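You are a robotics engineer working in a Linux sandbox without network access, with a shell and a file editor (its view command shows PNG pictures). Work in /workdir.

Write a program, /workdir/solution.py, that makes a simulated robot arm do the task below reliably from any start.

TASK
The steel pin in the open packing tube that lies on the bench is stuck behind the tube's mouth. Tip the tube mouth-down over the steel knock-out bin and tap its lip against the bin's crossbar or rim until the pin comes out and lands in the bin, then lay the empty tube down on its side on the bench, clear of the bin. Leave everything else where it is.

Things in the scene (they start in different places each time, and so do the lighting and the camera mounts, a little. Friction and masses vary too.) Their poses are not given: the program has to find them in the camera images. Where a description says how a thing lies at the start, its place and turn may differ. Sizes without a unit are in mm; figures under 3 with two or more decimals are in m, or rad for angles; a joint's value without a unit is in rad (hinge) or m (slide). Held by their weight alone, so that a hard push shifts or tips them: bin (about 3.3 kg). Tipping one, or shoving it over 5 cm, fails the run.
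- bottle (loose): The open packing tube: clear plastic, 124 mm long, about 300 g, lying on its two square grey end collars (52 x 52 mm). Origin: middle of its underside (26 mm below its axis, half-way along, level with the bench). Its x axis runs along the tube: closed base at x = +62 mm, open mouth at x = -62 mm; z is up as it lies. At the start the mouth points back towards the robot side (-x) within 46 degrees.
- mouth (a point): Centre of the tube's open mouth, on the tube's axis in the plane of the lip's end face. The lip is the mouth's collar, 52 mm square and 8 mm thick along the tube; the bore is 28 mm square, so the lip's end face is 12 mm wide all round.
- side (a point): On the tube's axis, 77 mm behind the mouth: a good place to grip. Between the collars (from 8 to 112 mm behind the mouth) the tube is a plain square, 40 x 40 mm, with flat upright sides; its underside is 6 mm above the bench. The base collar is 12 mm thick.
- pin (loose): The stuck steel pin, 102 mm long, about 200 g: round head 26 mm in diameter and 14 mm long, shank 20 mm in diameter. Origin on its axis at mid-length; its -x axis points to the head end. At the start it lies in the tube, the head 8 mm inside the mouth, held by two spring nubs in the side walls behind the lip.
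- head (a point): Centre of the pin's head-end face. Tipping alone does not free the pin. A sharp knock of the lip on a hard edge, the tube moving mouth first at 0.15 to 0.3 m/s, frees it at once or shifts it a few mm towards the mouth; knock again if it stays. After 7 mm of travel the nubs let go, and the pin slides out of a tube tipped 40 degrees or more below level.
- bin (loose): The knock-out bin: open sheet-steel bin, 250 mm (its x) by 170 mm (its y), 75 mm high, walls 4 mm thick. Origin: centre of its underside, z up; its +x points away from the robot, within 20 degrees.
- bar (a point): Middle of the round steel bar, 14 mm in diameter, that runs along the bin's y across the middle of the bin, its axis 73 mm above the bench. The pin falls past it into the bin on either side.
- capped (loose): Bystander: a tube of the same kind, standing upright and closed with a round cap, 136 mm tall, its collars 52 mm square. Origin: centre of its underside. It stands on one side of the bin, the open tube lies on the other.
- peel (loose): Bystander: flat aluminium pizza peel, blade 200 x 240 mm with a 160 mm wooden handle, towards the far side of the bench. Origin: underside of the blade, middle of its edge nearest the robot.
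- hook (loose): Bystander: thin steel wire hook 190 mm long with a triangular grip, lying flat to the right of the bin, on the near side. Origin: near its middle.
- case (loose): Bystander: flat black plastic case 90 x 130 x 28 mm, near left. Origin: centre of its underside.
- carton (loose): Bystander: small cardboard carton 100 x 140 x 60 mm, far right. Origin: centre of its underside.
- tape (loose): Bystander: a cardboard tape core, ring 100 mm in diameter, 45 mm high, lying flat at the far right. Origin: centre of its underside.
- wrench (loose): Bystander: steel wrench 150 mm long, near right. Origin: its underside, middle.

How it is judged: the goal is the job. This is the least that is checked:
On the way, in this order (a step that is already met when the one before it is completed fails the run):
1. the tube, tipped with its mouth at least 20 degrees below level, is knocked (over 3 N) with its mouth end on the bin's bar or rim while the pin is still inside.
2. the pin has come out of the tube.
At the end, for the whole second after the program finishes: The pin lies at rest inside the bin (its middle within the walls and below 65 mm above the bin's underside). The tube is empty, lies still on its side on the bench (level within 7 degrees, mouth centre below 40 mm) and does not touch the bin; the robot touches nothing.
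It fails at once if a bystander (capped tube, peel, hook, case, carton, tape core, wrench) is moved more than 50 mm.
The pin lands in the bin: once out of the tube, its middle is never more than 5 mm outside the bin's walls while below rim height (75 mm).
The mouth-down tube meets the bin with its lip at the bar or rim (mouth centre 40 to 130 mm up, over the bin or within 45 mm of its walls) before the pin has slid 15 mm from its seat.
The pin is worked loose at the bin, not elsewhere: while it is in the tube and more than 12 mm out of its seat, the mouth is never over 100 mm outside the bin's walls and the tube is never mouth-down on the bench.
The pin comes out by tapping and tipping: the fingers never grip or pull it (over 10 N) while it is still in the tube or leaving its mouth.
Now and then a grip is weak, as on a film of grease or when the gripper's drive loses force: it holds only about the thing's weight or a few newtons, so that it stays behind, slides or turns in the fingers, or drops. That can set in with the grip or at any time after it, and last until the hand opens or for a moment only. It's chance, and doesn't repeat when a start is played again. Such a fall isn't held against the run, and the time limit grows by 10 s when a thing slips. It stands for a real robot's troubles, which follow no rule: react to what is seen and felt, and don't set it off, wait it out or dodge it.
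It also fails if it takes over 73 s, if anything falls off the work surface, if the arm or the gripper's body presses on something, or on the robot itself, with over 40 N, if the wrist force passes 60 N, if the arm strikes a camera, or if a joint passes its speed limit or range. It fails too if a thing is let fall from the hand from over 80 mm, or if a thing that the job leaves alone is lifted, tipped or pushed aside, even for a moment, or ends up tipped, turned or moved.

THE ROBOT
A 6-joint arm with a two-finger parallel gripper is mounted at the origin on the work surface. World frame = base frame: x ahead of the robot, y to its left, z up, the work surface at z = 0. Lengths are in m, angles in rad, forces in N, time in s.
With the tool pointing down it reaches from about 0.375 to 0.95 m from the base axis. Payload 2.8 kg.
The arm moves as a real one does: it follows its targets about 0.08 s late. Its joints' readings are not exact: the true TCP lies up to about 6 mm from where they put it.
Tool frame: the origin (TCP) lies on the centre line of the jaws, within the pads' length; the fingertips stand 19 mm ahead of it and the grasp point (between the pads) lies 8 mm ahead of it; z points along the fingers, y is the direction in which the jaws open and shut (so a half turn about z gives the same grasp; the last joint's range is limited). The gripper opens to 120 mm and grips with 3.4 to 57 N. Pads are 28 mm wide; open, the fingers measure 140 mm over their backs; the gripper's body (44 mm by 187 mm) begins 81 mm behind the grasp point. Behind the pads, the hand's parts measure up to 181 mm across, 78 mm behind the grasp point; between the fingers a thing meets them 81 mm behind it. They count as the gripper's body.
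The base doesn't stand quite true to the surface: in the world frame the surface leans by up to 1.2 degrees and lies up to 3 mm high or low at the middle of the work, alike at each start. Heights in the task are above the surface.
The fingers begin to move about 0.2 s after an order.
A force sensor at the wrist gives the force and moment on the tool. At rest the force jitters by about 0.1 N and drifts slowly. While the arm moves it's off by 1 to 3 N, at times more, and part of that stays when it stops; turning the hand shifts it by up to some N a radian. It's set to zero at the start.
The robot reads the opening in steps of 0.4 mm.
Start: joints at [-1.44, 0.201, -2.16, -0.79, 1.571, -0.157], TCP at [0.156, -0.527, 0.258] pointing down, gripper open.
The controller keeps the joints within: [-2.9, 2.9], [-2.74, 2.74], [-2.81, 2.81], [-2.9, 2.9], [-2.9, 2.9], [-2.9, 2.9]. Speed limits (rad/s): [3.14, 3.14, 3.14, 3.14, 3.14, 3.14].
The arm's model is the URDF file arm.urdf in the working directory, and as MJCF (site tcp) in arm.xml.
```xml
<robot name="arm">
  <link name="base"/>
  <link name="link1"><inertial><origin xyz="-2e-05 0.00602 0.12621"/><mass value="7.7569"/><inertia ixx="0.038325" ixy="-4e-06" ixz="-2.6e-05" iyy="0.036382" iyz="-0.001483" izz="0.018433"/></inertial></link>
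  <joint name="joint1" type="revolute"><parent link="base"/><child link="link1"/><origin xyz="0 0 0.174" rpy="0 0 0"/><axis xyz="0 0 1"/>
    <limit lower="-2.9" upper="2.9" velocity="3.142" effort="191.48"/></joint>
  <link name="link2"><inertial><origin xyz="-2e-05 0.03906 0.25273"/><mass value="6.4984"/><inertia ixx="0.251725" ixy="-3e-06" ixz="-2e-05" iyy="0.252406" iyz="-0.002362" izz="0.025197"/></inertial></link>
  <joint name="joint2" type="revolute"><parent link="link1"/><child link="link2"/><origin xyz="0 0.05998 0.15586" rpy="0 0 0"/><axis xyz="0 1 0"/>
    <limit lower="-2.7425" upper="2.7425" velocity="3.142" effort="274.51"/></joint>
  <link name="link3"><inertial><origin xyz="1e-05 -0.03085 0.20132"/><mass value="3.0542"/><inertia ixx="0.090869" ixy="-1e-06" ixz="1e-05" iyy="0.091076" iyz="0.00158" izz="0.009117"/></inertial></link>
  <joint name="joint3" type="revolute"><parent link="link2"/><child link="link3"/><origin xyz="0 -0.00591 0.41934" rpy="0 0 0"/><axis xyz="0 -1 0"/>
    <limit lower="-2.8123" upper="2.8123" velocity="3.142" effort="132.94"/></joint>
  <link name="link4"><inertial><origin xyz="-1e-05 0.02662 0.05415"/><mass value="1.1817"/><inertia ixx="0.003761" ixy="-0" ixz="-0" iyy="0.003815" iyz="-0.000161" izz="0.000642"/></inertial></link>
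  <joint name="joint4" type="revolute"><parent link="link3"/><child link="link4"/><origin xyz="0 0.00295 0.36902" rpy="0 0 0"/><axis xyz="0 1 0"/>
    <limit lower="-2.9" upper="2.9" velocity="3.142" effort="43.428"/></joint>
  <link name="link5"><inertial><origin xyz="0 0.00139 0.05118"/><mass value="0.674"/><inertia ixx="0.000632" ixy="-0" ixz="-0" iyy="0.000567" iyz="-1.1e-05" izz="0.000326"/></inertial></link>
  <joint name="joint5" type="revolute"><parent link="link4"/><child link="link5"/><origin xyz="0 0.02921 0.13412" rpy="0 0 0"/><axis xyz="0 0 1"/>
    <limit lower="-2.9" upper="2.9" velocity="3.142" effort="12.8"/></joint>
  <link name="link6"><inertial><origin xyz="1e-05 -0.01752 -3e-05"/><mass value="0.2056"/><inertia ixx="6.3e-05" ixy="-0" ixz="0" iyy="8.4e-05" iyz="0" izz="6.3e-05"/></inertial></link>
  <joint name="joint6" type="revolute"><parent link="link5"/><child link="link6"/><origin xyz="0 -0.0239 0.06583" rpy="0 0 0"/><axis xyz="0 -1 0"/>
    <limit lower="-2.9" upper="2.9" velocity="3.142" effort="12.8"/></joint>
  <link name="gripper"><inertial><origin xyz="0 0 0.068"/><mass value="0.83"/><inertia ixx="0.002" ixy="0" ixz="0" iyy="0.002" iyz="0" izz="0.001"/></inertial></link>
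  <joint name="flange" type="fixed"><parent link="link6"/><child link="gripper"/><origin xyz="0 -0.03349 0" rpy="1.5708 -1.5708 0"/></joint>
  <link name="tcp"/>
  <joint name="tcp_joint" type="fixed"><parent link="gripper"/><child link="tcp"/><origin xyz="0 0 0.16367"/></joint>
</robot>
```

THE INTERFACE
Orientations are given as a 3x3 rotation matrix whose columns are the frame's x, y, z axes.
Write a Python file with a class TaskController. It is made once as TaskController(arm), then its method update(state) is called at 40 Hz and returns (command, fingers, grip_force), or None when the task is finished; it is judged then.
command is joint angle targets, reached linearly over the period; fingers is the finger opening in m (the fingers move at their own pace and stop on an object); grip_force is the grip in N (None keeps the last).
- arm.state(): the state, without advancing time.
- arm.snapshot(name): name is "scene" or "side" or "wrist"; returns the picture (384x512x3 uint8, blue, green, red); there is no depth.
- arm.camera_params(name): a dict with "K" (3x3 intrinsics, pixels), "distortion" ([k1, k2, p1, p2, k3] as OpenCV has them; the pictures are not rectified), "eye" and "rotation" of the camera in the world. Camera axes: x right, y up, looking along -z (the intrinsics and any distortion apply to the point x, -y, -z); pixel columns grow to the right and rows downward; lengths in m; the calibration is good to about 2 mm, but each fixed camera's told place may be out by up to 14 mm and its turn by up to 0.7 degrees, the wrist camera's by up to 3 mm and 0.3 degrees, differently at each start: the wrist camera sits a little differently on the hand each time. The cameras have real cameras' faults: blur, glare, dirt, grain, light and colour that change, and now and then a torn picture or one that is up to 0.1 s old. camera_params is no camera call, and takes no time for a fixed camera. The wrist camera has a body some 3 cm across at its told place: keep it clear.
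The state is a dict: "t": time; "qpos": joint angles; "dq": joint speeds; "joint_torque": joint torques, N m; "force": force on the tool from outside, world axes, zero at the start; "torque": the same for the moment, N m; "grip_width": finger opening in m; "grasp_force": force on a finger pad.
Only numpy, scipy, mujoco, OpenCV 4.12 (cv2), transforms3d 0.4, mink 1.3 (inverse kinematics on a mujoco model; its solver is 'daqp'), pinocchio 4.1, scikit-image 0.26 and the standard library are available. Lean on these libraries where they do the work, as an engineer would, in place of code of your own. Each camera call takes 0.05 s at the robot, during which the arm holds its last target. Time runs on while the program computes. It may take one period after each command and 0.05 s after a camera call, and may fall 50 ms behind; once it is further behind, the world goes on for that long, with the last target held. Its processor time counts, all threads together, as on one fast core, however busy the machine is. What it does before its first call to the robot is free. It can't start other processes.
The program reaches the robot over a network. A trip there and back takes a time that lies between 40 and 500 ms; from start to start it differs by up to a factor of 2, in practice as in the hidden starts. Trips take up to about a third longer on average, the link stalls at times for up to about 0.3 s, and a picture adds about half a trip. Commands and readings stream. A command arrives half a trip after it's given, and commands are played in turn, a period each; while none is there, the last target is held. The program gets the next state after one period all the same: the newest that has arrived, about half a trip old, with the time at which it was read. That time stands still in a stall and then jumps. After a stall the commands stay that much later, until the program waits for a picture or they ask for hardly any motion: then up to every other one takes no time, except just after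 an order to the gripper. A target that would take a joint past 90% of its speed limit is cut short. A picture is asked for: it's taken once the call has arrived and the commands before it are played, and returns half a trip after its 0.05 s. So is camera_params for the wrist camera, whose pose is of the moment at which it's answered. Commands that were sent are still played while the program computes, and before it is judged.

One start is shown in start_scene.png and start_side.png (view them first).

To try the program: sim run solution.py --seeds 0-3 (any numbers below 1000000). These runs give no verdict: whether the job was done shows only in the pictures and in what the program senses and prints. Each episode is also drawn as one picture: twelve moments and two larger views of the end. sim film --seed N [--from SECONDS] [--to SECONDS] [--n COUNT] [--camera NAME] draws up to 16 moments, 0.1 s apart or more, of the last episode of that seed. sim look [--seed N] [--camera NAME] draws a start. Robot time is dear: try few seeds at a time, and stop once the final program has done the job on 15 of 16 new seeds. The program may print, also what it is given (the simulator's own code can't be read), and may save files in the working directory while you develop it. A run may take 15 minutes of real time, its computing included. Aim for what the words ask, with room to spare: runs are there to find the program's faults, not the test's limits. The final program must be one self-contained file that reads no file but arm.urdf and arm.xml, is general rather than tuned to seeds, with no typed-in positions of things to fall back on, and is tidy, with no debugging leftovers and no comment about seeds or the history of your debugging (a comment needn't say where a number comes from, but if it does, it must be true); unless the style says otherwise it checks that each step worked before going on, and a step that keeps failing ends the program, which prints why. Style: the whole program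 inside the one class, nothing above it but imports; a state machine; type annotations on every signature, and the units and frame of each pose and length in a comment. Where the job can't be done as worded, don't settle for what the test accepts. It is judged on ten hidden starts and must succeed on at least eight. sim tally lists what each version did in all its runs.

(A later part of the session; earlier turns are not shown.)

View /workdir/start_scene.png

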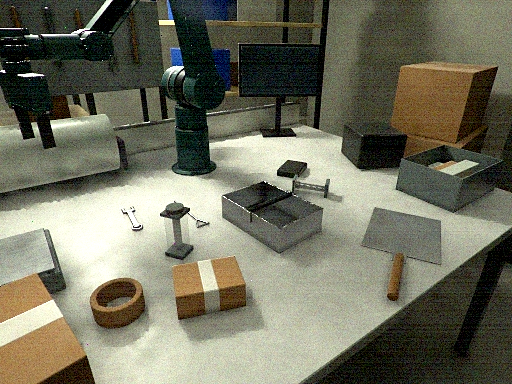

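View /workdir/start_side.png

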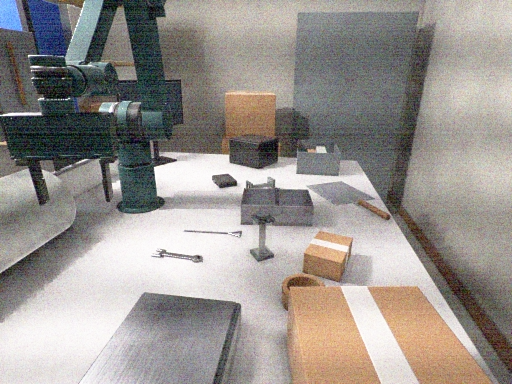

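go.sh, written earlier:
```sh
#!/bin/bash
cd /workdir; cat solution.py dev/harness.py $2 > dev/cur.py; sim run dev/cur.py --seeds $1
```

```bash
cd /workdir; cat > solution.py <<'E'
import itertools
from typing import Any, Generator, Optional, Sequence

import cv2
import mink
import mujoco
import numpy as np
from scipy.spatial.transform import Rotation


class TaskController:
    """Knocks the stuck pin out of the packing tube into the bin, then lays the tube down.

    Units are m, rad, N and s; picture coordinates are in px. A pose is a 4x4 matrix, in the world
    frame unless its comment names another. A box is (x0, y0, z0, x1, y1, z1). Frames:
      tool    at the TCP; z along the fingers, y along the jaws, x towards the wrist camera
      camera  x right, y down, z ahead
      tube    middle of its axis; x towards the closed base, y and z normal to its sides
      bin     centre of its underside; y along the bar, z up

    Each state is a generator that yields once per control period and returns the next state's name.
    """

    Array = np.ndarray
    View = dict[str, np.ndarray]
    Motion = Generator[None, None, None]
    State = Generator[None, None, str]

    PERIOD = 0.025  # s
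    MAX_ENTRIES = 7  # visits to any one state before giving up

    # Tube frame, m.
    COLLARS = np.array([[-.062, -.026, -.026, -.054, .026, .026], [.050, -.026, -.026, .062, .026, .026]])
    TUBE_HALF_LENGTH, TUBE_HALF_HEIGHT, TUBE_WIDTH = 0.062, 0.026, 0.040
    # Bin frame, m.
    WALLS = np.array([[-.125, -.085, 0, -.121, .085, .075], [.121, -.085, 0, .125, .085, .075],
                      [-.125, -.085, 0, .125, -.081, .075], [-.125, .081, 0, .125, .085, .075]])
    RIM_HEIGHT, BAR_HEIGHT, BAR_RADIUS = 0.075, 0.073, 0.007

    GRASP_AHEAD = 0.008  # m, grasp point along the tool's z
    GRASP_POINT = (0.002, 0.0, 0.002)  # m, tube frame: near the centre of mass
    LEAN = np.radians(20)  # rad, hand leaning over the tube's base, so the wrist stays high when tipped
    OPENING = 0.068  # m, jaws around the tube
    GRIP = 30.0  # N
    CARRY_HEIGHT = 0.135  # m, tube's axis above the bench

    TIP = np.radians(55)  # rad, mouth below level
    RUN_UP = 0.040  # m, lip to bar before a knock
    LIP_OFFSET = 0.020  # m, bar below the tube's axis at a knock: middle of the lip
    DRAIN_OFFSET = 0.035  # m, the same while the pin slides past the bar
    FOLLOW_THROUGH = 0.004  # m, target beyond first contact
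    KNOCK_SPEED, KNOCK_ACCELERATION = 0.22, 2.0  # m/s, m/s^2
    PIN_WEIGHT = 2.0  # N

    FOCAL, SIZE, CENTRE = 272.0, (704, 448), (352.0, 250.0)  # px, rectified wrist picture
    CELL, MAP_ORIGIN, MAP_SHAPE = 0.003, (0.26, -0.54), (360, 220)  # m, m (world x, y), cells (y, x)

    def __init__(self, arm: Any) -> None:
        cv2.setNumThreads(1)
        self.robot = mink.Configuration(mujoco.MjModel.from_xml_path("arm.xml"))
        self.task = mink.FrameTask("tcp", "site", 1.0, 0.3)
        self.models = {"tube": self.tube_model(), "bin": self.bin_model()}

        self.arm = arm
        camera = arm.camera_params("wrist")
        self.state = arm.state()
        self.q = np.array(self.state["qpos"])  # rad, joint targets
        self.fingers = 0.12  # m, ordered opening
        eye = self.pose(camera["eye"], camera["rotation"] @ np.diag([1, -1, -1]))
        self.mount = np.linalg.inv(self.fk(self.q)) @ eye  # camera pose, tool frame
        pinhole = np.array([[self.FOCAL, 0, self.CENTRE[0]], [0, self.FOCAL, self.CENTRE[1]], [0, 0, 1]])
        self.maps = cv2.initUndistortRectifyMap(camera["K"], camera["distortion"], None, pinhole,
                                                self.SIZE, cv2.CV_32FC1)

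        self.bin = np.eye(4)  # bin pose, once seen
        self.tube = np.eye(4)  # tube pose when last seen out of the hand
        self.home: Optional[np.ndarray] = None  # tube pose at the start: a free place to lay it
        self.held: Optional[np.ndarray] = None  # tube pose in the tool frame, while gripped
        self.contact_gap = 0.0  # m, estimated lip-to-bar gap at which they really meet
        self.pin_out = False
        self.phase = "survey"
        self.machine = self.run()

    def update(self, state: dict[str, Any]) -> Optional[tuple[Array, float, float]]:
        self.state = state
        try:
            next(self.machine)
        except StopIteration:
            return None
        return self.q, self.fingers, self.GRIP

    def run(self) -> Motion:
        """Runs the states; losing the tube interrupts any of them."""
        entries: dict[str, int] = {}
        while self.phase not in ("done", "failed"):
            entries[self.phase] = entries.get(self.phase, 0) + 1
            if entries[self.phase] > self.MAX_ENTRIES:
                self.phase = self.report("failed", f"step '{self.phase}' keeps failing")
                break
            steps = getattr(self, self.phase)()
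            try:
                while self.held is None or self.state["grip_width"] > 0.75 * self.TUBE_WIDTH:
                    next(steps)
                    yield
                self.phase = self.report("dropped", "the tube has left the fingers")
            except StopIteration as end:
                self.phase = end.value

    def report(self, phase: str, reason: str) -> str:
        print(f"{self.state['t']:5.1f} s  {self.phase} -> {phase}: {reason}")
        return phase

    def sh(self, T): return np.round(np.r_[T[:3,3]*1000,Rotation.from_matrix(T[:3,:3]).as_euler('xyz',degrees=True)],1)

    # ------------------------------------------------------------------ states

    def survey(self) -> State:
        """Finds the bin and the tube in three views from above the work area."""
        views = []
        for y in (-0.25, 0.0, 0.25):  # m, world
            yield from self.swing(self.pose((0.48, y, 0.34), self.downward(np.radians(6))))
            views.append((yield from self.look()))
        outline = self.rectangle(-.123, .123, .083) + self.rectangle(-.007, .007, .080)
        starts = self.candidates(views, [(self.RIM_HEIGHT, outline)], np.radians(np.arange(-24, 25, 3)), 0.0, 2)
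        self.bin, quality = self.best_fit(views, "bin", starts, (.02, .02, .008, .02, .02, .1))
        print('bin', self.sh(self.bin), quality)
        if quality < 0.3:
            return self.report("survey", "no bin seen")
        collars = self.rectangle(-.062, -.054, .026) + self.rectangle(.050, .062, .026)
        layers = [(0.052, collars), (0.026, collars + 2 * self.rectangle(-.054, .050, .012)[:2])]
        starts = self.candidates(views, layers, np.radians(np.arange(-54, 55, 6)), self.TUBE_HALF_HEIGHT, 10, self.bin)
        self.tube, quality = self.best_fit(views, "tube", starts, (.02, .02, .005, .015, .015, .2), (4, 3, 2, 2))
        print('tube', self.sh(self.tube), quality)
        return "inspect"

    def inspect(self) -> State:
        """Refines the tube's pose from two close views."""
        spread = (.02, .02, .005, .015, .015, .2)
        yield from self.swing(self.tube @ self.pose((-0.02, 0, 0.15), self.downward(np.radians(12))))
        views = [(yield from self.look())]
        starts = [self.tube @ self.pose((x, y, 0)) for x in (-.006, 0, .006) for y in (-.005, .005)]
        self.tube, quality = self.best_fit(views, "tube", starts, spread)
        self.fingers = self.OPENING
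        yield from self.move(self.raised(self.tube @ self.hold(), 0.09))
        views.append((yield from self.look()))
        starts = [self.tube @ self.pose((x, 0, z)) for x in (-.004, 0, .004) for z in (-.003, .003)]
        self.tube, quality = self.best_fit(views, "tube", starts, spread)
        print('tube', self.sh(self.tube), quality)
        if quality < 0.28:
            return self.report("survey", "no tube here")
        if self.home is None:
            self.home = self.tube
        return "grasp"

    def grasp(self) -> State:
        yield from self.move(self.raised(self.tube @ self.hold(), 0.06))
        yield from self.move(self.tube @ self.hold(), 0.15)
        yield from self.settle()
        yield from self.jaws(0.0)
        print('width', self.state['grip_width'], self.state['grasp_force'])
        self.held = np.linalg.inv(self.hold())
        yield from self.check_grip()
        return "lift"

    def lift(self) -> State:
        yield from self.move(self.raised(self.fk(self.q), 0.03), 0.15)
        if not (yield from self.check_grip()):
            return self.report("lay", "slipped")
        return "tip"

    def tip(self) -> State:
        yield from self.move(self.raised(self.tube, self.CARRY_HEIGHT - self.tube[2, 3]) @ np.linalg.inv(self.held))
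        yield from self.move(self.at_bar(self.RUN_UP, self.LIP_OFFSET))
        if not (yield from self.check_grip()):
            return self.report("lay", "slipped")
        return "knock"

    def knock(self) -> State:
        yield from self.move(self.at_bar(self.RUN_UP, self.LIP_OFFSET))
        before = yield from self.weigh()
        self.trace = []
        gap, speed, end = self.RUN_UP, 0.0, self.contact_gap - self.FOLLOW_THROUGH
        while gap > end:
            speed = min(self.KNOCK_SPEED, speed + self.KNOCK_ACCELERATION * self.PERIOD)
            gap = max(end, gap - speed * self.PERIOD)
            self.q = self.ik(self.at_bar(gap, self.LIP_OFFSET))
            yield
        trace = []
        for _ in itertools.chain(self.wait(0.05), self.move(self.at_bar(0.012, self.DRAIN_OFFSET)), self.wait(0.4),
                                 self.move(self.at_bar(self.RUN_UP, self.DRAIN_OFFSET), 0.1),
                                 self.move(self.at_bar(self.RUN_UP, self.LIP_OFFSET))):
            trace.append(self.state)
            yield
        touch = self.at_bar(0.0, self.LIP_OFFSET)
        axis = (touch @ self.held)[:3, 0]
        push = max((s["force"] - before[:3]) @ axis for s in trace)
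        nearest = min((self.fk(s["qpos"]) - touch)[:3, 3] @ axis for s in trace)
        self.contact_gap = nearest if push > 7.0 else end
        after = yield from self.weigh()
        side = touch[:3, 1]
        print(f'knock push {push:.1f} nearest {nearest*1000:.1f} dF', after[:3] - before[:3], f'dM {(after - before)[3:] @ side:.3f}')
        self.pin_out = after[2] - before[2] > 0.5 * self.PIN_WEIGHT
        if not (yield from self.check_grip()):
            return self.report("lay", "slipped")
        return "lay" if self.pin_out else "knock"

    def lay(self) -> State:
        tool = self.home @ np.linalg.inv(self.held)
        yield from self.move(self.raised(self.fk(self.q), 0.025))
        yield from self.move(self.raised(tool, self.CARRY_HEIGHT - self.home[2, 3]))
        yield from self.move(self.raised(tool, 0.03))
        yield from self.check_grip()
        tool = self.home @ np.linalg.inv(self.held)
        yield from self.move(self.raised(tool, 0.008))
        rest = yield from self.weigh()
        for height in np.arange(0.008, -0.012, -0.012 * self.PERIOD):
            if self.state["force"][2] - rest[2] > 3.5:
                break
            self.q = self.ik(self.raised(tool, height))
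            yield
        print('touch', (self.fk(self.state['qpos']) - tool)[2, 3], height)
        self.held = None
        yield from self.jaws(self.OPENING)
        yield from self.move(self.raised(self.fk(self.q), 0.12))
        self.tube = self.home
        return "verify" if self.pin_out else "inspect"

    def dropped(self) -> State:
        self.held = None
        yield from self.look()
        yield from self.jaws(0.12)
        yield from self.move(self.raised(self.fk(self.q), 0.08))
        for y in (-0.25, 0.0, 0.25):
            yield from self.swing(self.pose((0.48, y, 0.34), self.downward(np.radians(6))))
            yield from self.look()
        for x, y, a in ((-.16, 0, 25), (.05, .07, -10), (.05, -.07, -10)):
            yield from self.swing(self.bin @ self.pose((x, y, .2), self.downward(np.radians(a))))
            yield from self.look()
        return "failed"

    def verify(self) -> State:
        self.fingers = 0.12
        yield from self.look()
        yield from self.swing(self.pose((0.48, 0, 0.34), self.downward(np.radians(6))))
        yield from self.look()
        return self.report("done", "")

    def check_grip(self) -> Generator[None, None, bool]:
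        view = yield from self.look()
        tube, quality = self.fit([view], "tube", view["tool"] @ self.held, (.01, .003, .01, .02, .1, .02))
        held = np.linalg.inv(view["tool"]) @ tube
        change = np.linalg.inv(self.held) @ held
        self.held = held
        print(f"{self.state['t']:.1f}", self.phase, 'held', self.sh(self.hold() @ held), f"{quality:.2f} w {self.state['grip_width']:.4f} f {self.state['grasp_force']:.1f}")
        return quality > 0.3 and np.linalg.norm(change[:3, 3]) < 0.006 and abs(change[0, 2]) < 0.1

    # ------------------------------------------------------------------ key poses

    def hold(self) -> Array:
        """Tool pose of the working grip, in the tube frame."""
        return self.pose(self.GRASP_POINT, self.downward(-self.LEAN)) @ self.pose((0, 0, -self.GRASP_AHEAD))

    def at_bar(self, gap: float, offset: float) -> Array:
        """Tool pose that tips the held tube, its lip `gap` m short of the bar, its axis `offset` m over it."""
        bar = self.bin @ self.pose((0, 0, self.BAR_HEIGHT), self.turn("y", -self.TIP))
        tube = bar @ self.pose((self.BAR_RADIUS + gap + self.TUBE_HALF_LENGTH, 0, offset))
        return tube @ np.linalg.inv(self.held)

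    # ------------------------------------------------------------------ motion and sensing

    def fk(self, q: Array) -> Array:
        """Tool pose at joint angles q (rad)."""
        self.robot.update(q)
        return self.robot.get_transform_frame_to_world("tcp", "site").as_matrix()

    def ik(self, tool: Array) -> Array:
        """Joint angles (rad) for a tool pose, starting from the present targets."""
        self.robot.update(self.q)
        self.task.set_target(mink.SE3.from_matrix(tool))
        for _ in range(40):
            step = mink.solve_ik(self.robot, [self.task], 1.0, "daqp", damping=1e-5)
            size = np.abs(step).max()
            self.robot.integrate_inplace(step * 0.3 / max(size, 0.3), 1.0)
            if size < 1e-3:
                break
        return self.robot.q.copy()

    def ease(self, seconds: float) -> Array:
        """Minimum-jerk progress up to 1, one value per period; its peak rate is 1.875 / seconds."""
        count = int(np.ceil(seconds / self.PERIOD))
        u = np.arange(1, count + 1) / count
        return u ** 3 * (10 - 15 * u + 6 * u ** 2)

    def swing(self, tool: Array) -> Motion:
        """Joint-space move to a tool pose."""
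        start, end = self.q, self.ik(tool)
        for u in self.ease(max(0.8, 1.875 * np.abs(end - start).max() / 1.7)):
            self.q = start + u * (end - start)
            yield

    def move(self, tool: Array, speed: float = 0.45) -> Motion:
        """Straight move to a tool pose, at up to `speed` m/s, 1.5 m/s^2 and 1.2 rad/s."""
        start = self.fk(self.q)
        shift = tool[:3, 3] - start[:3, 3]
        turn = Rotation.from_matrix(tool[:3, :3] @ start[:3, :3].T).as_rotvec()
        length, angle = np.linalg.norm(shift), np.linalg.norm(turn)
        for u in self.ease(max(0.1, 1.875 * length / speed, np.sqrt(5.8 * length / 1.5), 1.875 * angle / 1.2)):
            self.q = self.ik(self.pose(start[:3, 3] + u * shift,
                                       Rotation.from_rotvec(u * turn).as_matrix() @ start[:3, :3]))
            yield

    def wait(self, seconds: float) -> Motion:
        for _ in range(round(seconds / self.PERIOD)):
            yield

    def settle(self) -> Motion:
        """Waits until the readings show the arm at rest on its targets."""
        calm = 0
        for _ in self.wait(1.5):
            still = np.abs(self.state["qpos"] - self.q).max() < 0.005 and np.abs(self.state["dq"]).max() < 0.02
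            calm = calm + 1 if still else 0
            if calm == 3:
                return
            yield

    def jaws(self, opening: float) -> Motion:
        """Orders an opening (m) and waits until the fingers have reached it or press on something."""
        self.fingers = opening
        for _ in self.wait(2.5):
            yield
            pressing = opening < self.state["grip_width"] and self.state["grasp_force"] > 0.8 * self.GRIP
            if pressing or abs(self.state["grip_width"] - opening) < 0.002:
                return

    def weigh(self) -> Generator[None, None, Array]:
        """Mean wrist force (N) and moment (N m) at rest, world axes."""
        yield from self.settle()
        readings = []
        for _ in self.wait(0.3):
            yield
            readings.append(np.r_[self.state["force"], self.state["torque"]])
        return np.mean(readings, axis=0)

    def look(self) -> Generator[None, None, View]:
        """Takes a wrist picture at rest."""
        yield from self.settle()
        picture = self.arm.snapshot("wrist")
        self.state = self.arm.state()
        return self.view(picture, self.fk(self.state["qpos"]), self.state["grip_width"])

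    # ------------------------------------------------------------------ vision

    def view(self, picture: Array, tool: Array, opening: float) -> View:
        """Rectified grey picture, mask of what the hand (jaws `opening` m apart) leaves visible, and poses."""
        grey = cv2.cvtColor(picture, cv2.COLOR_BGR2GRAY).astype(np.float32)
        grey = cv2.remap(grey, *self.maps, cv2.INTER_LINEAR, borderMode=cv2.BORDER_REPLICATE)
        visible = cv2.remap(np.ones(picture.shape[:2], np.uint8), *self.maps, cv2.INTER_NEAREST)
        camera = tool @ self.mount
        view = {"grey": cv2.GaussianBlur(grey, (0, 0), 0.8) + 20, "tool": tool,
                "eye": camera[:3, 3], "to_camera": np.linalg.inv(camera)}
        for box in self.hand_boxes(opening):
            corners = self.project(view, self.apply(tool, self.corners(box)))
            cv2.fillConvexPoly(visible, cv2.convexHull(corners.astype(np.int32)), 0)
        view["visible"] = cv2.erode(visible, np.ones((7, 7), np.uint8))
        return view

    @staticmethod
    def hand_boxes(opening: float) -> Array:
        """The two fingers, `opening` m apart, and the hand's body, as boxes in the tool frame (m)."""
        inner, outer = opening / 2, opening / 2 + 0.011
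        return np.array([[-.014, inner, -.072, .014, outer, .019], [-.014, -outer, -.072, .014, -inner, .019],
                         [-.019, -.094, -.120, .019, .094, -.072]])

    def project(self, view: View, points: Array) -> Array:
        """Picture coordinates (px) of world points (m)."""
        local = self.apply(view["to_camera"], points)
        return local[..., :2] / np.maximum(local[..., 2:], 0.01) * self.FOCAL + self.CENTRE

    @staticmethod
    def pick(image: Array, pixels: Array, method: int = cv2.INTER_LINEAR) -> Array:
        """Image values at a 2D array of picture coordinates (px)."""
        return cv2.remap(image, pixels.astype(np.float32), None, method)

    @staticmethod
    def sample(edges: list[tuple], step: float, radius: float = 0.0) -> Array:
        """Rows of (point, direction, radius) every `step` m along edges given by their two ends (m).

        A signed radius (m) makes the edge one flank of a cylinder about that line.
        """
        rows = []
        for start, end in np.array(edges, float):
            length = np.linalg.norm(end - start)
            count = max(1, round(length / step))
            rows += [np.r_[start + (i + 0.5) / count * (end - start), (end - start) / length, radius]
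                     for i in range(count)]
        return np.array(rows)

    def tube_model(self) -> tuple[Array, Array]:
        """The tube's edge samples and opaque boxes, tube frame (m)."""
        edges = [edge for collar in self.COLLARS for edge in self.box_edges(collar)]
        edges += [((-.050, y, z), (.046, y, z)) for y in (-.02, .02) for z in (-.02, .02)]
        return self.sample(edges, 0.006), self.COLLARS

    def bin_model(self) -> tuple[Array, Array]:
        """The bin's edge samples and opaque boxes, bin frame (m)."""
        shell = self.box_edges((-.125, -.085, 0, .125, .085, .075))
        shell += self.box_edges((-.121, -.081, .004, .121, .081, .075))
        bar = [((0, -.078, self.BAR_HEIGHT), (0, .078, self.BAR_HEIGHT))]
        flanks = [self.sample(bar, 0.005, side * self.BAR_RADIUS) for side in (-1, 1)]
        return np.vstack([self.sample(shell, 0.016), *flanks]), self.WALLS

    @staticmethod
    def hidden(points: Array, eye: Array, boxes: Array) -> Array:
        """Which points a box hides from the eye; all in one frame (m)."""
        ray = (eye - points)[..., None, :] + 1e-9
        low = (boxes[:, :3] + 2e-4 - points[..., None, :]) / ray
        high = (boxes[:, 3:] - 2e-4 - points[..., None, :]) / ray
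        return (np.maximum(np.minimum(low, high).max(-1), 0) < np.maximum(low, high).min(-1)).any(-1)

    def outline(self, view: View, name: str, pose: Array) -> tuple[Array, Array, Array]:
        """Visible edge samples of a model at a pose: world points (m), pixels (px), picture normals."""
        samples, boxes = self.models[name]
        eye = self.apply(np.linalg.inv(pose), view["eye"])
        along = samples[:, 3:6]
        points = samples[:, :3] + samples[:, 6:] * self.unit(np.cross(along, eye - samples[:, :3]))
        keep = ~self.hidden(points, eye, boxes)
        points, along = self.apply(pose, points[keep]), along[keep] @ pose[:3, :3].T
        pixels = self.project(view, points)
        normals = self.unit(self.project(view, points + 1e-3 * along) - pixels)[:, ::-1] * (1, -1)
        keep = self.pick(view["visible"], pixels[None], cv2.INTER_NEAREST)[0] > 0
        return points[keep], pixels[keep], normals[keep]

    def match_edges(self, view: View, pixels: Array, normals: Array, reach: int) -> tuple[Array, Array]:
        """Offset (px) along each normal to the likeliest edge within `reach` px, and its strength, 0 to 1."""
        steps = np.arange(-reach - 1, reach + 1.1, 0.5)
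        line = pixels[:, None] + steps[:, None] * normals[:, None]
        aside = 1.5 * normals[:, None, ::-1] * (1, -1)
        profile = sum(self.pick(view["grey"], line + side * aside) for side in (-1, 0, 1))
        slope = np.abs(profile[:, 2:] - profile[:, :-2]) / (profile.mean(1, keepdims=True) + 1)
        left, middle, right, steps = slope[:, :-2], slope[:, 1:-1], slope[:, 2:], steps[2:-2]
        strength = middle / (middle + 0.04) * ((middle > left) & (middle >= right))
        best = np.arange(len(pixels)), (strength * np.exp(-0.5 * (steps / (0.7 * reach)) ** 2)).argmax(1)
        vertex = (left - right)[best] / np.minimum((left - 2 * middle + right)[best], -1e-6)
        return steps[best[1]] + 0.25 * np.clip(vertex, -1, 1), strength[best]

    def fit(self, views: list[View], name: str, start: Array, spread: Sequence[float],
            reaches: Sequence[int] = (8, 6, 4, 3, 2, 2)) -> tuple[Array, float]:
        """Pose that puts a model's edges on the pictures' edges, and the match's quality, 0 to 1.

        `spread` is the doubt about `start` along (m) and about (rad) its own axes.
        """
        pose, change, prior = start, np.zeros(6), np.diag(np.array(spread) ** -2.0)
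        for reach in reaches:
            rows = []
            for view in views:
                points, pixels, normals = self.outline(view, name, pose)
                if len(points):
                    local = self.apply(view["to_camera"], points)
                    slope = np.c_[normals, -(normals * local[:, :2]).sum(1) / local[:, 2]] * self.FOCAL / local[:, 2:]
                    slope = slope @ view["to_camera"][:3, :3] @ start[:3, :3]
                    lever = (points - pose[:3, 3]) @ start[:3, :3]
                    rows.append(np.column_stack([slope, np.cross(lever, slope),
                                                 *self.match_edges(view, pixels, normals, reach)]))
            if not rows:
                return start, 0.0
            rows = np.vstack(rows)
            jacobian, offset, strength, step = rows[:, :6], rows[:, 6], rows[:, 7], np.zeros(6)
            for _ in range(4):
                weighted = jacobian.T * strength / (4 + 4 * ((offset - jacobian @ step) / (0.4 * reach)) ** 2)
                step = np.linalg.solve(weighted @ jacobian + prior, weighted @ offset - prior @ change)
            change = change + step
            pose = start @ self.pose(change[:3], Rotation.from_rotvec(change[3:]).as_matrix())
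        agreement = strength * np.exp(-0.5 * ((offset - jacobian @ step) / 0.9) ** 2)
        return pose, float(agreement.sum() / max(len(agreement), 40))

    def best_fit(self, views: list[View], name: str, starts: Sequence[Array], spread: Sequence[float],
                 reaches: Sequence[int] = (8, 6, 4, 3, 2, 2)) -> tuple[Array, float]:
        """The best of the fits from several starting poses."""
        return max((self.fit(views, name, start, spread, reaches) for start in starts), key=lambda fit: fit[1])

    def candidates(self, views: list[View], layers: list[tuple[float, list]], yaws: Array, height: float,
                   count: int, avoid: Optional[Array] = None) -> list[Array]:
        """Level poses, `height` m up, at which a thing's outlines best follow the pictures' edges.

        Each layer is (world z in m, edges in the thing's frame); `avoid` is a bin pose to keep out of.
        """
        cells = np.dstack(np.mgrid[:self.MAP_SHAPE[0], :self.MAP_SHAPE[1]][::-1])
        ground = cells * self.CELL + self.MAP_ORIGIN
        score = np.zeros((len(yaws), *self.MAP_SHAPE), np.float32)
        for z, edges in layers:
            field, seen = np.zeros((2, *self.MAP_SHAPE), np.float32), np.zeros(self.MAP_SHAPE, np.float32)
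            for view in views:
                pixels = self.project(view, np.dstack([ground, np.full(self.MAP_SHAPE, z)]))
                top = np.log(self.pick(view["grey"], pixels) + 1)
                visible = self.pick(view["visible"], pixels, cv2.INTER_NEAREST)
                gx, gy = cv2.Sobel(top, -1, 1, 0) / 8, cv2.Sobel(top, -1, 0, 1) / 8
                field += visible * np.array([gx * gx - gy * gy, 2 * gx * gy]) / (gx * gx + gy * gy + 0.03 ** 2)
                seen += visible
            field /= np.maximum(seen, 1.5)
            samples = self.sample(edges, self.CELL / 2)
            half = int(np.linalg.norm(samples[:, :3], axis=1).max() / self.CELL) + 2
            for index, yaw in enumerate(yaws):
                back = self.turn("z", yaw).T
                spots = np.rint(samples[:, :3] @ back / self.CELL).astype(int) + half
                dx, dy, _ = (samples[:, 3:6] @ back).T
                for channel, value in zip(field, (dy * dy - dx * dx, -2 * dx * dy)):
                    kernel = np.zeros((2 * half + 1, 2 * half + 1), np.float32)
                    np.add.at(kernel, (spots[:, 1], spots[:, 0]), value / len(samples))
                    score[index] += cv2.filter2D(channel, -1, kernel, borderType=cv2.BORDER_CONSTANT)
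        best, poses = score.max(0), []
        if avoid is not None:
            local = self.apply(np.linalg.inv(avoid), np.dstack([ground, np.zeros(self.MAP_SHAPE)]))
            best[(np.abs(local[..., :2]) < (0.145, 0.105)).all(-1)] = -1
        for _ in range(count):
            cell = np.unravel_index(best.argmax(), best.shape)
            poses.append(self.pose((*ground[cell], height), self.turn("z", yaws[score[:, cell[0], cell[1]].argmax()])))
            best[np.linalg.norm(ground - ground[cell], axis=-1) < 0.016] = -1
        return poses

    # ------------------------------------------------------------------ geometry

    @staticmethod
    def pose(position: Sequence[float], rotation: Array = np.eye(3)) -> Array:
        """Pose from a position (m) and a rotation, both in the parent frame."""
        pose = np.eye(4)
        pose[:3, :3], pose[:3, 3] = rotation, position
        return pose

    @staticmethod
    def turn(axis: str, angle: float) -> Array:
        """Rotation by `angle` rad about a named axis."""
        return Rotation.from_euler(axis, angle).as_matrix()

    def downward(self, tilt: float) -> Array:
        """Tool rotation with the fingers down, swung `tilt` rad towards the parent frame's +x."""
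        return self.turn("y", -tilt) @ np.diag([1.0, -1.0, -1.0])

    def raised(self, pose: Array, height: float) -> Array:
        """The pose moved up the world's z by `height` m."""
        return self.pose((0, 0, height)) @ pose

    @staticmethod
    def apply(pose: Array, points: Array) -> Array:
        """Points (m) taken from a pose's own frame to its parent frame."""
        return points @ pose[:3, :3].T + pose[:3, 3]

    @staticmethod
    def unit(vectors: Array) -> Array:
        return vectors / (np.linalg.norm(vectors, axis=-1, keepdims=True) + 1e-12)

    @staticmethod
    def corners(box: Sequence[float]) -> Array:
        """A box's eight corners (m), in its frame."""
        return np.array(list(itertools.product(*zip(box[:3], box[3:]))))

    def box_edges(self, box: Sequence[float]) -> list[tuple]:
        """A box's twelve edges as pairs of ends (m), in its frame."""
        corners = self.corners(box)
        return [(corners[i], corners[j]) for i in range(8) for j in range(i) if i ^ j in (1, 2, 4)]

    @staticmethod
    def rectangle(x0: float, x1: float, y: float) -> list[tuple]:
        """Edges of a rectangle from x0 to x1 and -y to y (m) in a thing's own xy plane; those along x first."""
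        return [((x0, -y, 0), (x1, -y, 0)), ((x0, y, 0), (x1, y, 0)),
                ((x0, -y, 0), (x0, y, 0)), ((x1, -y, 0), (x1, y, 0))]
E
dev/go.sh 10-17
```

```text
seed 10: ran (30.55 s, 0.53 s of it while the program computed)
  peaks (forces smoothed over 0.04 s; joint_speed as a share of its limit): {'wrist_N': 21.0, 'joint_speed': 0.53}
  printed:
    id 1799214208.3_1.2160
    bin [592.9  65.5  -1.3   1.    0.4 -13.7] 0.46372211568780336
    tube [ 436.4 -263.3   22.     0.6   -0.1   31.8] 0.34681719349572304
    tube [ 433.3 -266.4   24.6    0.4   -0.2   31.6] 0.4341525222950504
    width 0.039760000000000004 29.99632503138855
    11.8 grasp held [-1.1  2.7  0.1 -0.1 -0.2  0.1] 0.46 w 0.0398 f 30.0
    12.9 lift held [-1.   2.8  0.3 -0.1 -0.2  0.2] 0.55 w 0.0398 f 30.0
    16.0 tip held [ 0.3  2.6  1.5  0.  -0.7  0.1] 0.47 w 0.0398 f 30.0
    knock push 7.9 nearest 2.3 dF [-0.19  -0.058  2.061] dM 0.261
    19.6 knock held [ 0.3  2.6  1.4 -0.  -0.8  0.1] 0.50 w 0.0398 f 30.0
    23.1 lay held [-0.9  2.8  0.2 -0.  -0.3  0.1] 0.58 w 0.0398 f 30.0
    touch 0.00019238204459116892 -0.0036999999999999967
     29.1 s  verify -> done: 
seed 11: ran (29.85 s, 0.55 s of it while the program computed)
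  peaks (forces smoothed over 0.04 s; joint_speed as a share of its limit): {'wrist_N': 23.7, 'joint_speed': 0.54}
  printed:
    id 1799214208.4_1.2062
    bin [605.7  22.9  -3.8  -0.2   0.6 -18.6] 0.45651725213390054
    tube [487.7 251.5  24.4   0.2   0.3 -33.5] 0.3755999150870769
    tube [487.3 253.   30.4   0.9   0.5 -33.7] 0.4524913845804236
    width 0.039760000000000004 29.998882486252114
    11.5 grasp held [-0.6  0.2  0.5 -0.2  0.5 -0.1] 0.51 w 0.0398 f 30.0
    12.6 lift held [-0.1  0.2  0.7 -0.3  0.1 -0.1] 0.56 w 0.0398 f 30.0
    15.7 tip held [ 1.   0.2  1.5 -0.3  0.5 -0. ] 0.45 w 0.0398 f 30.0
    knock push 6.7 nearest 2.2 dF [-0.103  0.126  2.006] dM 0.215
    19.4 knock held [ 1.2  0.1  2.2 -0.3 -0.5 -0. ] 0.49 w 0.0398 f 30.0
    22.6 lay held [ 0.   0.2  0.8 -0.3  0.1 -0.1] 0.60 w 0.0398 f 30.0
    touch 0.0004391148798208455 -0.002799999999999997
     28.5 s  verify -> done: 
seed 12: ran (29.18 s, 0.53 s of it while the program computed)
  peaks (forces smoothed over 0.04 s; joint_speed as a share of its limit): {'wrist_N': 15.17, 'joint_speed': 0.77}
  printed:
    id 1799214208.3_1.2180
    bin [483.3  10.6  -0.3   0.5   0.9 -12.6] 0.48829400950995117
    tube [ 569.4 -274.6   23.    -0.3   -0.3  -34.9] 0.3115969523643652
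    tube [ 569.7 -274.6   24.9    0.7   -0.   -35.3] 0.3905511291271663
    width 0.039760000000000004 29.994428164791316
    11.1 grasp held [ 0.7  1.4  2.   0.2  0.3 -0. ] 0.44 w 0.0398 f 30.0
    12.2 lift held [ 0.8  1.4  2.2  0.3  0.1 -0.1] 0.46 w 0.0398 f 30.0
    15.1 tip held [ 1.6  1.4  2.7  0.  -0.5 -0.1] 0.54 w 0.0398 f 30.0
    knock push 18.6 nearest 3.5 dF [0.133 0.023 1.984] dM 0.204
    18.8 knock held [ 1.8  1.3  2.7 -0.  -0.5 -0.2] 0.58 w 0.0398 f 30.0
    22.0 lay held [ 1.1  1.4  2.1  0.2 -0.  -0.1] 0.48 w 0.0398 f 30.0
    touch 0.0014578456268573292 -0.0018999999999999972
     27.8 s  verify -> done: 
seed 13: ran (36.27 s, 0.53 s of it while the program computed)
  peaks (forces smoothed over 0.04 s; joint_speed as a share of its limit): {'wrist_N': 20.71, 'joint_speed': 0.67}
  printed:
    id 1799214208.4_1.2333
    bin [526.1  -2.   -1.6   0.8  -0.5  -9.3] 0.48449511143733504
    tube [ 567.4 -296.7   21.9    0.5   -0.2  -44.9] 0.35787386227295287
    tube [ 566.4 -295.4   25.     0.4    0.3  -45.4] 0.48215204544154466
    width 0.039760000000000004 25.077749015763402
    12.6 grasp held [-0.4 -0.5  1.2  0.   0.1  0. ] 0.49 w 0.0398 f 30.0
    14.1 lift held [-0.  -0.4  1.4 -0.1 -0.3 -0. ] 0.54 w 0.0398 f 30.0
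    17.3 tip held [ 1.1 -0.7  2.7 -0.2 -1.   0. ] 0.49 w 0.0398 f 30.0
    knock push 10.0 nearest 3.0 dF [ 0.069 -0.153 -0.172] dM -0.001
    21.2 knock held [ 1.1 -0.7  2.7 -0.2 -1.1  0.1] 0.48 w 0.0398 f 30.0
    knock push 11.6 nearest 2.9 dF [-0.248  0.118  1.79 ] dM 0.228
    24.8 knock held [ 1.3 -0.8  2.6 -0.2 -1.1  0.1] 0.53 w 0.0398 f 30.0
    28.5 lay held [ 0.2 -0.5  1.4 -0.1 -0.4 -0. ] 0.62 w 0.0398 f 30.0
    touch 0.0007502125428022061 -0.0036999999999999967
     34.9 s  verify -> done: 
seed 14: ran (30.56 s, 0.52 s of it while the program computed)
  peaks (forces smoothed over 0.04 s; joint_speed as a share of its limit): {'wrist_N': 33.09, 'joint_speed': 0.66}
  printed:
    id 1799214232.8_1.2293
    bin [657.2  54.   -0.1   0.7  -0.5  14.8] 0.47929782213552957
    tube [407.8 265.1  28.5  -0.4  -0.1  20.1] 0.3923518147904189
    tube [407.1 262.8  31.1   0.6  -0.2  20. ] 0.42169972252434546
    width 0.039760000000000004 29.947626683861017
    11.9 grasp held [ 0.4  0.5  2.   0.4 -0.4 -0.1] 0.42 w 0.0398 f 29.9
    13.1 lift held [ 0.5  0.5  2.3  0.6 -0.5 -0.2] 0.40 w 0.0398 f 30.0
    15.9 tip held [ 1.4  0.4  3.2  0.6 -0.9 -0.1] 0.50 w 0.0398 f 30.0
    knock push 7.1 nearest 0.4 dF [ 0.005 -0.208  1.656] dM 0.203
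    19.8 knock held [ 1.7  0.4  3.1  0.4 -0.8 -0.2] 0.56 w 0.0398 f 30.0
    23.2 lay held [ 0.7  0.5  2.1  0.5 -0.3 -0.2] 0.45 w 0.0398 f 30.0
    touch 0.002302081916997767 -0.0015999999999999973
     29.2 s  verify -> done: 
seed 15: ran (30.62 s, 0.51 s of it while the program computed)
  peaks (forces smoothed over 0.04 s; joint_speed as a share of its limit): {'wrist_N': 10.97, 'joint_speed': 0.61}
  printed:
    id 1799214234.2_1.2120
    bin [661.5  38.3  -0.7   0.7   0.1 -18.2] 0.44537563111344647
    tube [596.  318.2  30.9  -0.3   0.4 -13.7] 0.3838794225714678
    tube [597.  316.2  31.7   0.8   0.5 -14.2] 0.3910772738176058
    width 0.039760000000000004 29.964765552431345
    11.7 grasp held [ 0.9  3.5  2.3  0.2 -0.1  0.2] 0.46 w 0.0398 f 30.0
    13.1 lift held [ 1.1  3.6  2.6  0.4 -0.2 -0. ] 0.48 w 0.0398 f 30.0
    16.0 tip held [ 1.8  3.6  3.4  0.4 -0.5 -0.2] 0.55 w 0.0398 f 30.0
    knock push 7.4 nearest 3.0 dF [-0.127  0.009  1.849] dM 0.231
    19.7 knock held [ 2.   3.7  3.3  0.3 -0.7 -0.2] 0.60 w 0.0398 f 30.0
    23.0 lay held [ 1.3  3.7  2.6  0.4 -0.3  0. ] 0.51 w 0.0398 f 30.0
    touch 0.001966264182291219 -0.0012999999999999973
     29.2 s  verify -> done: 
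seed 16: ran (30.97 s, 0.52 s of it while the program computed)
  peaks (forces smoothed over 0.04 s; joint_speed as a share of its limit): {'wrist_N': 21.77, 'joint_speed': 0.53}
  printed:
    id 1799214235.0_1.2394
    bin [608.   42.6  -0.5   0.6   0.2  -5.8] 0.4798212478845905
    tube [ 491.6 -223.5   24.     0.2    0.1   32.3] 0.3937893991746654
    tube [ 491.  -224.1   25.7    0.5    0.2   32.6] 0.419283497537311
    width 0.039760000000000004 29.986849380657077
    12.2 grasp held [ 0.4  1.6  1.5  0.1 -0.5 -0.1] 0.49 w 0.0398 f 30.0
    13.3 lift held [ 0.9  1.5  2.  -0.  -0.5 -0. ] 0.55 w 0.0398 f 30.0
    16.3 tip held [ 2.   1.4  3.5 -0.1 -1.4 -0. ] 0.47 w 0.0398 f 30.0
    knock push 6.9 nearest 2.2 dF [ 0.317 -0.015  1.85 ] dM 0.197
    20.1 knock held [ 2.2  1.4  3.3 -0.  -1.2 -0. ] 0.50 w 0.0398 f 30.0
    23.6 lay held [ 0.9  1.5  2.  -0.  -0.5 -0.1] 0.62 w 0.0398 f 30.0
    touch 0.002156219906118542 -0.002199999999999997
     29.6 s  verify -> done: 
seed 17: ran (32.57 s, 0.57 s of it while the program computed)
  peaks (forces smoothed over 0.04 s; joint_speed as a share of its limit): {'wrist_N': 18.8, 'joint_speed': 0.57}
  printed:
    id 1799214237.5_1.2299
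    bin [674.9 -86.   -0.3   0.6   0.3  -5.1] 0.3886384672710868
    tube [471.4 358.5  22.8   0.3  -0.1  10.6] 0.30594417855421646
    tube [466.3 369.2  32.2   0.9   0.4  10.5] 0.45790973281366776
    width 0.039760000000000004 29.949019756168127
    10.6 grasp held [-0.4  1.6  1.5  0.2 -0.4 -0.2] 0.51 w 0.0398 f 29.9
    11.6 lift held [ 0.2  1.6  2.1  0.2 -0.4 -0.2] 0.59 w 0.0398 f 30.0
    14.8 tip held [ 1.   1.5  2.6  0.4  0.4 -0.2] 0.39 w 0.0398 f 30.0
    knock push 6.3 nearest 0.3 dF [0.103 0.045 0.365] dM 0.034
    18.4 knock held [ 1.1  1.6  2.1  0.4  0.  -0.4] 0.40 w 0.0398 f 30.0
    knock push 9.9 nearest 0.3 dF [ 0.073 -0.172  2.347] dM 0.216
    21.9 knock held [ 1.5  1.6  2.9  0.4 -1.3 -0.4] 0.44 w 0.0398 f 30.0
    25.6 lay held [ 0.5  1.6  1.9  0.1 -0.6 -0.2] 0.69 w 0.0398 f 30.0
    touch 0.0018337122288184932 -0.0012999999999999973
     31.2 s  verify -> done: 
seed 10 drawn, picture: /workdir/pics/film_15_10.png
seed 11 drawn, picture: /workdir/pics/film_15_11.png
seed 12 drawn, picture: /workdir/pics/film_15_12.png
seed 13 drawn, picture: /workdir/pics/film_15_13.png
seed 14 drawn, picture: /workdir/pics/film_15_14.png
seed 15 drawn, picture: /workdir/pics/film_15_15.png
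seed 16 drawn, picture: /workdir/pics/film_15_16.png
seed 17 drawn, picture: /workdir/pics/film_15_17.png
8 run
```

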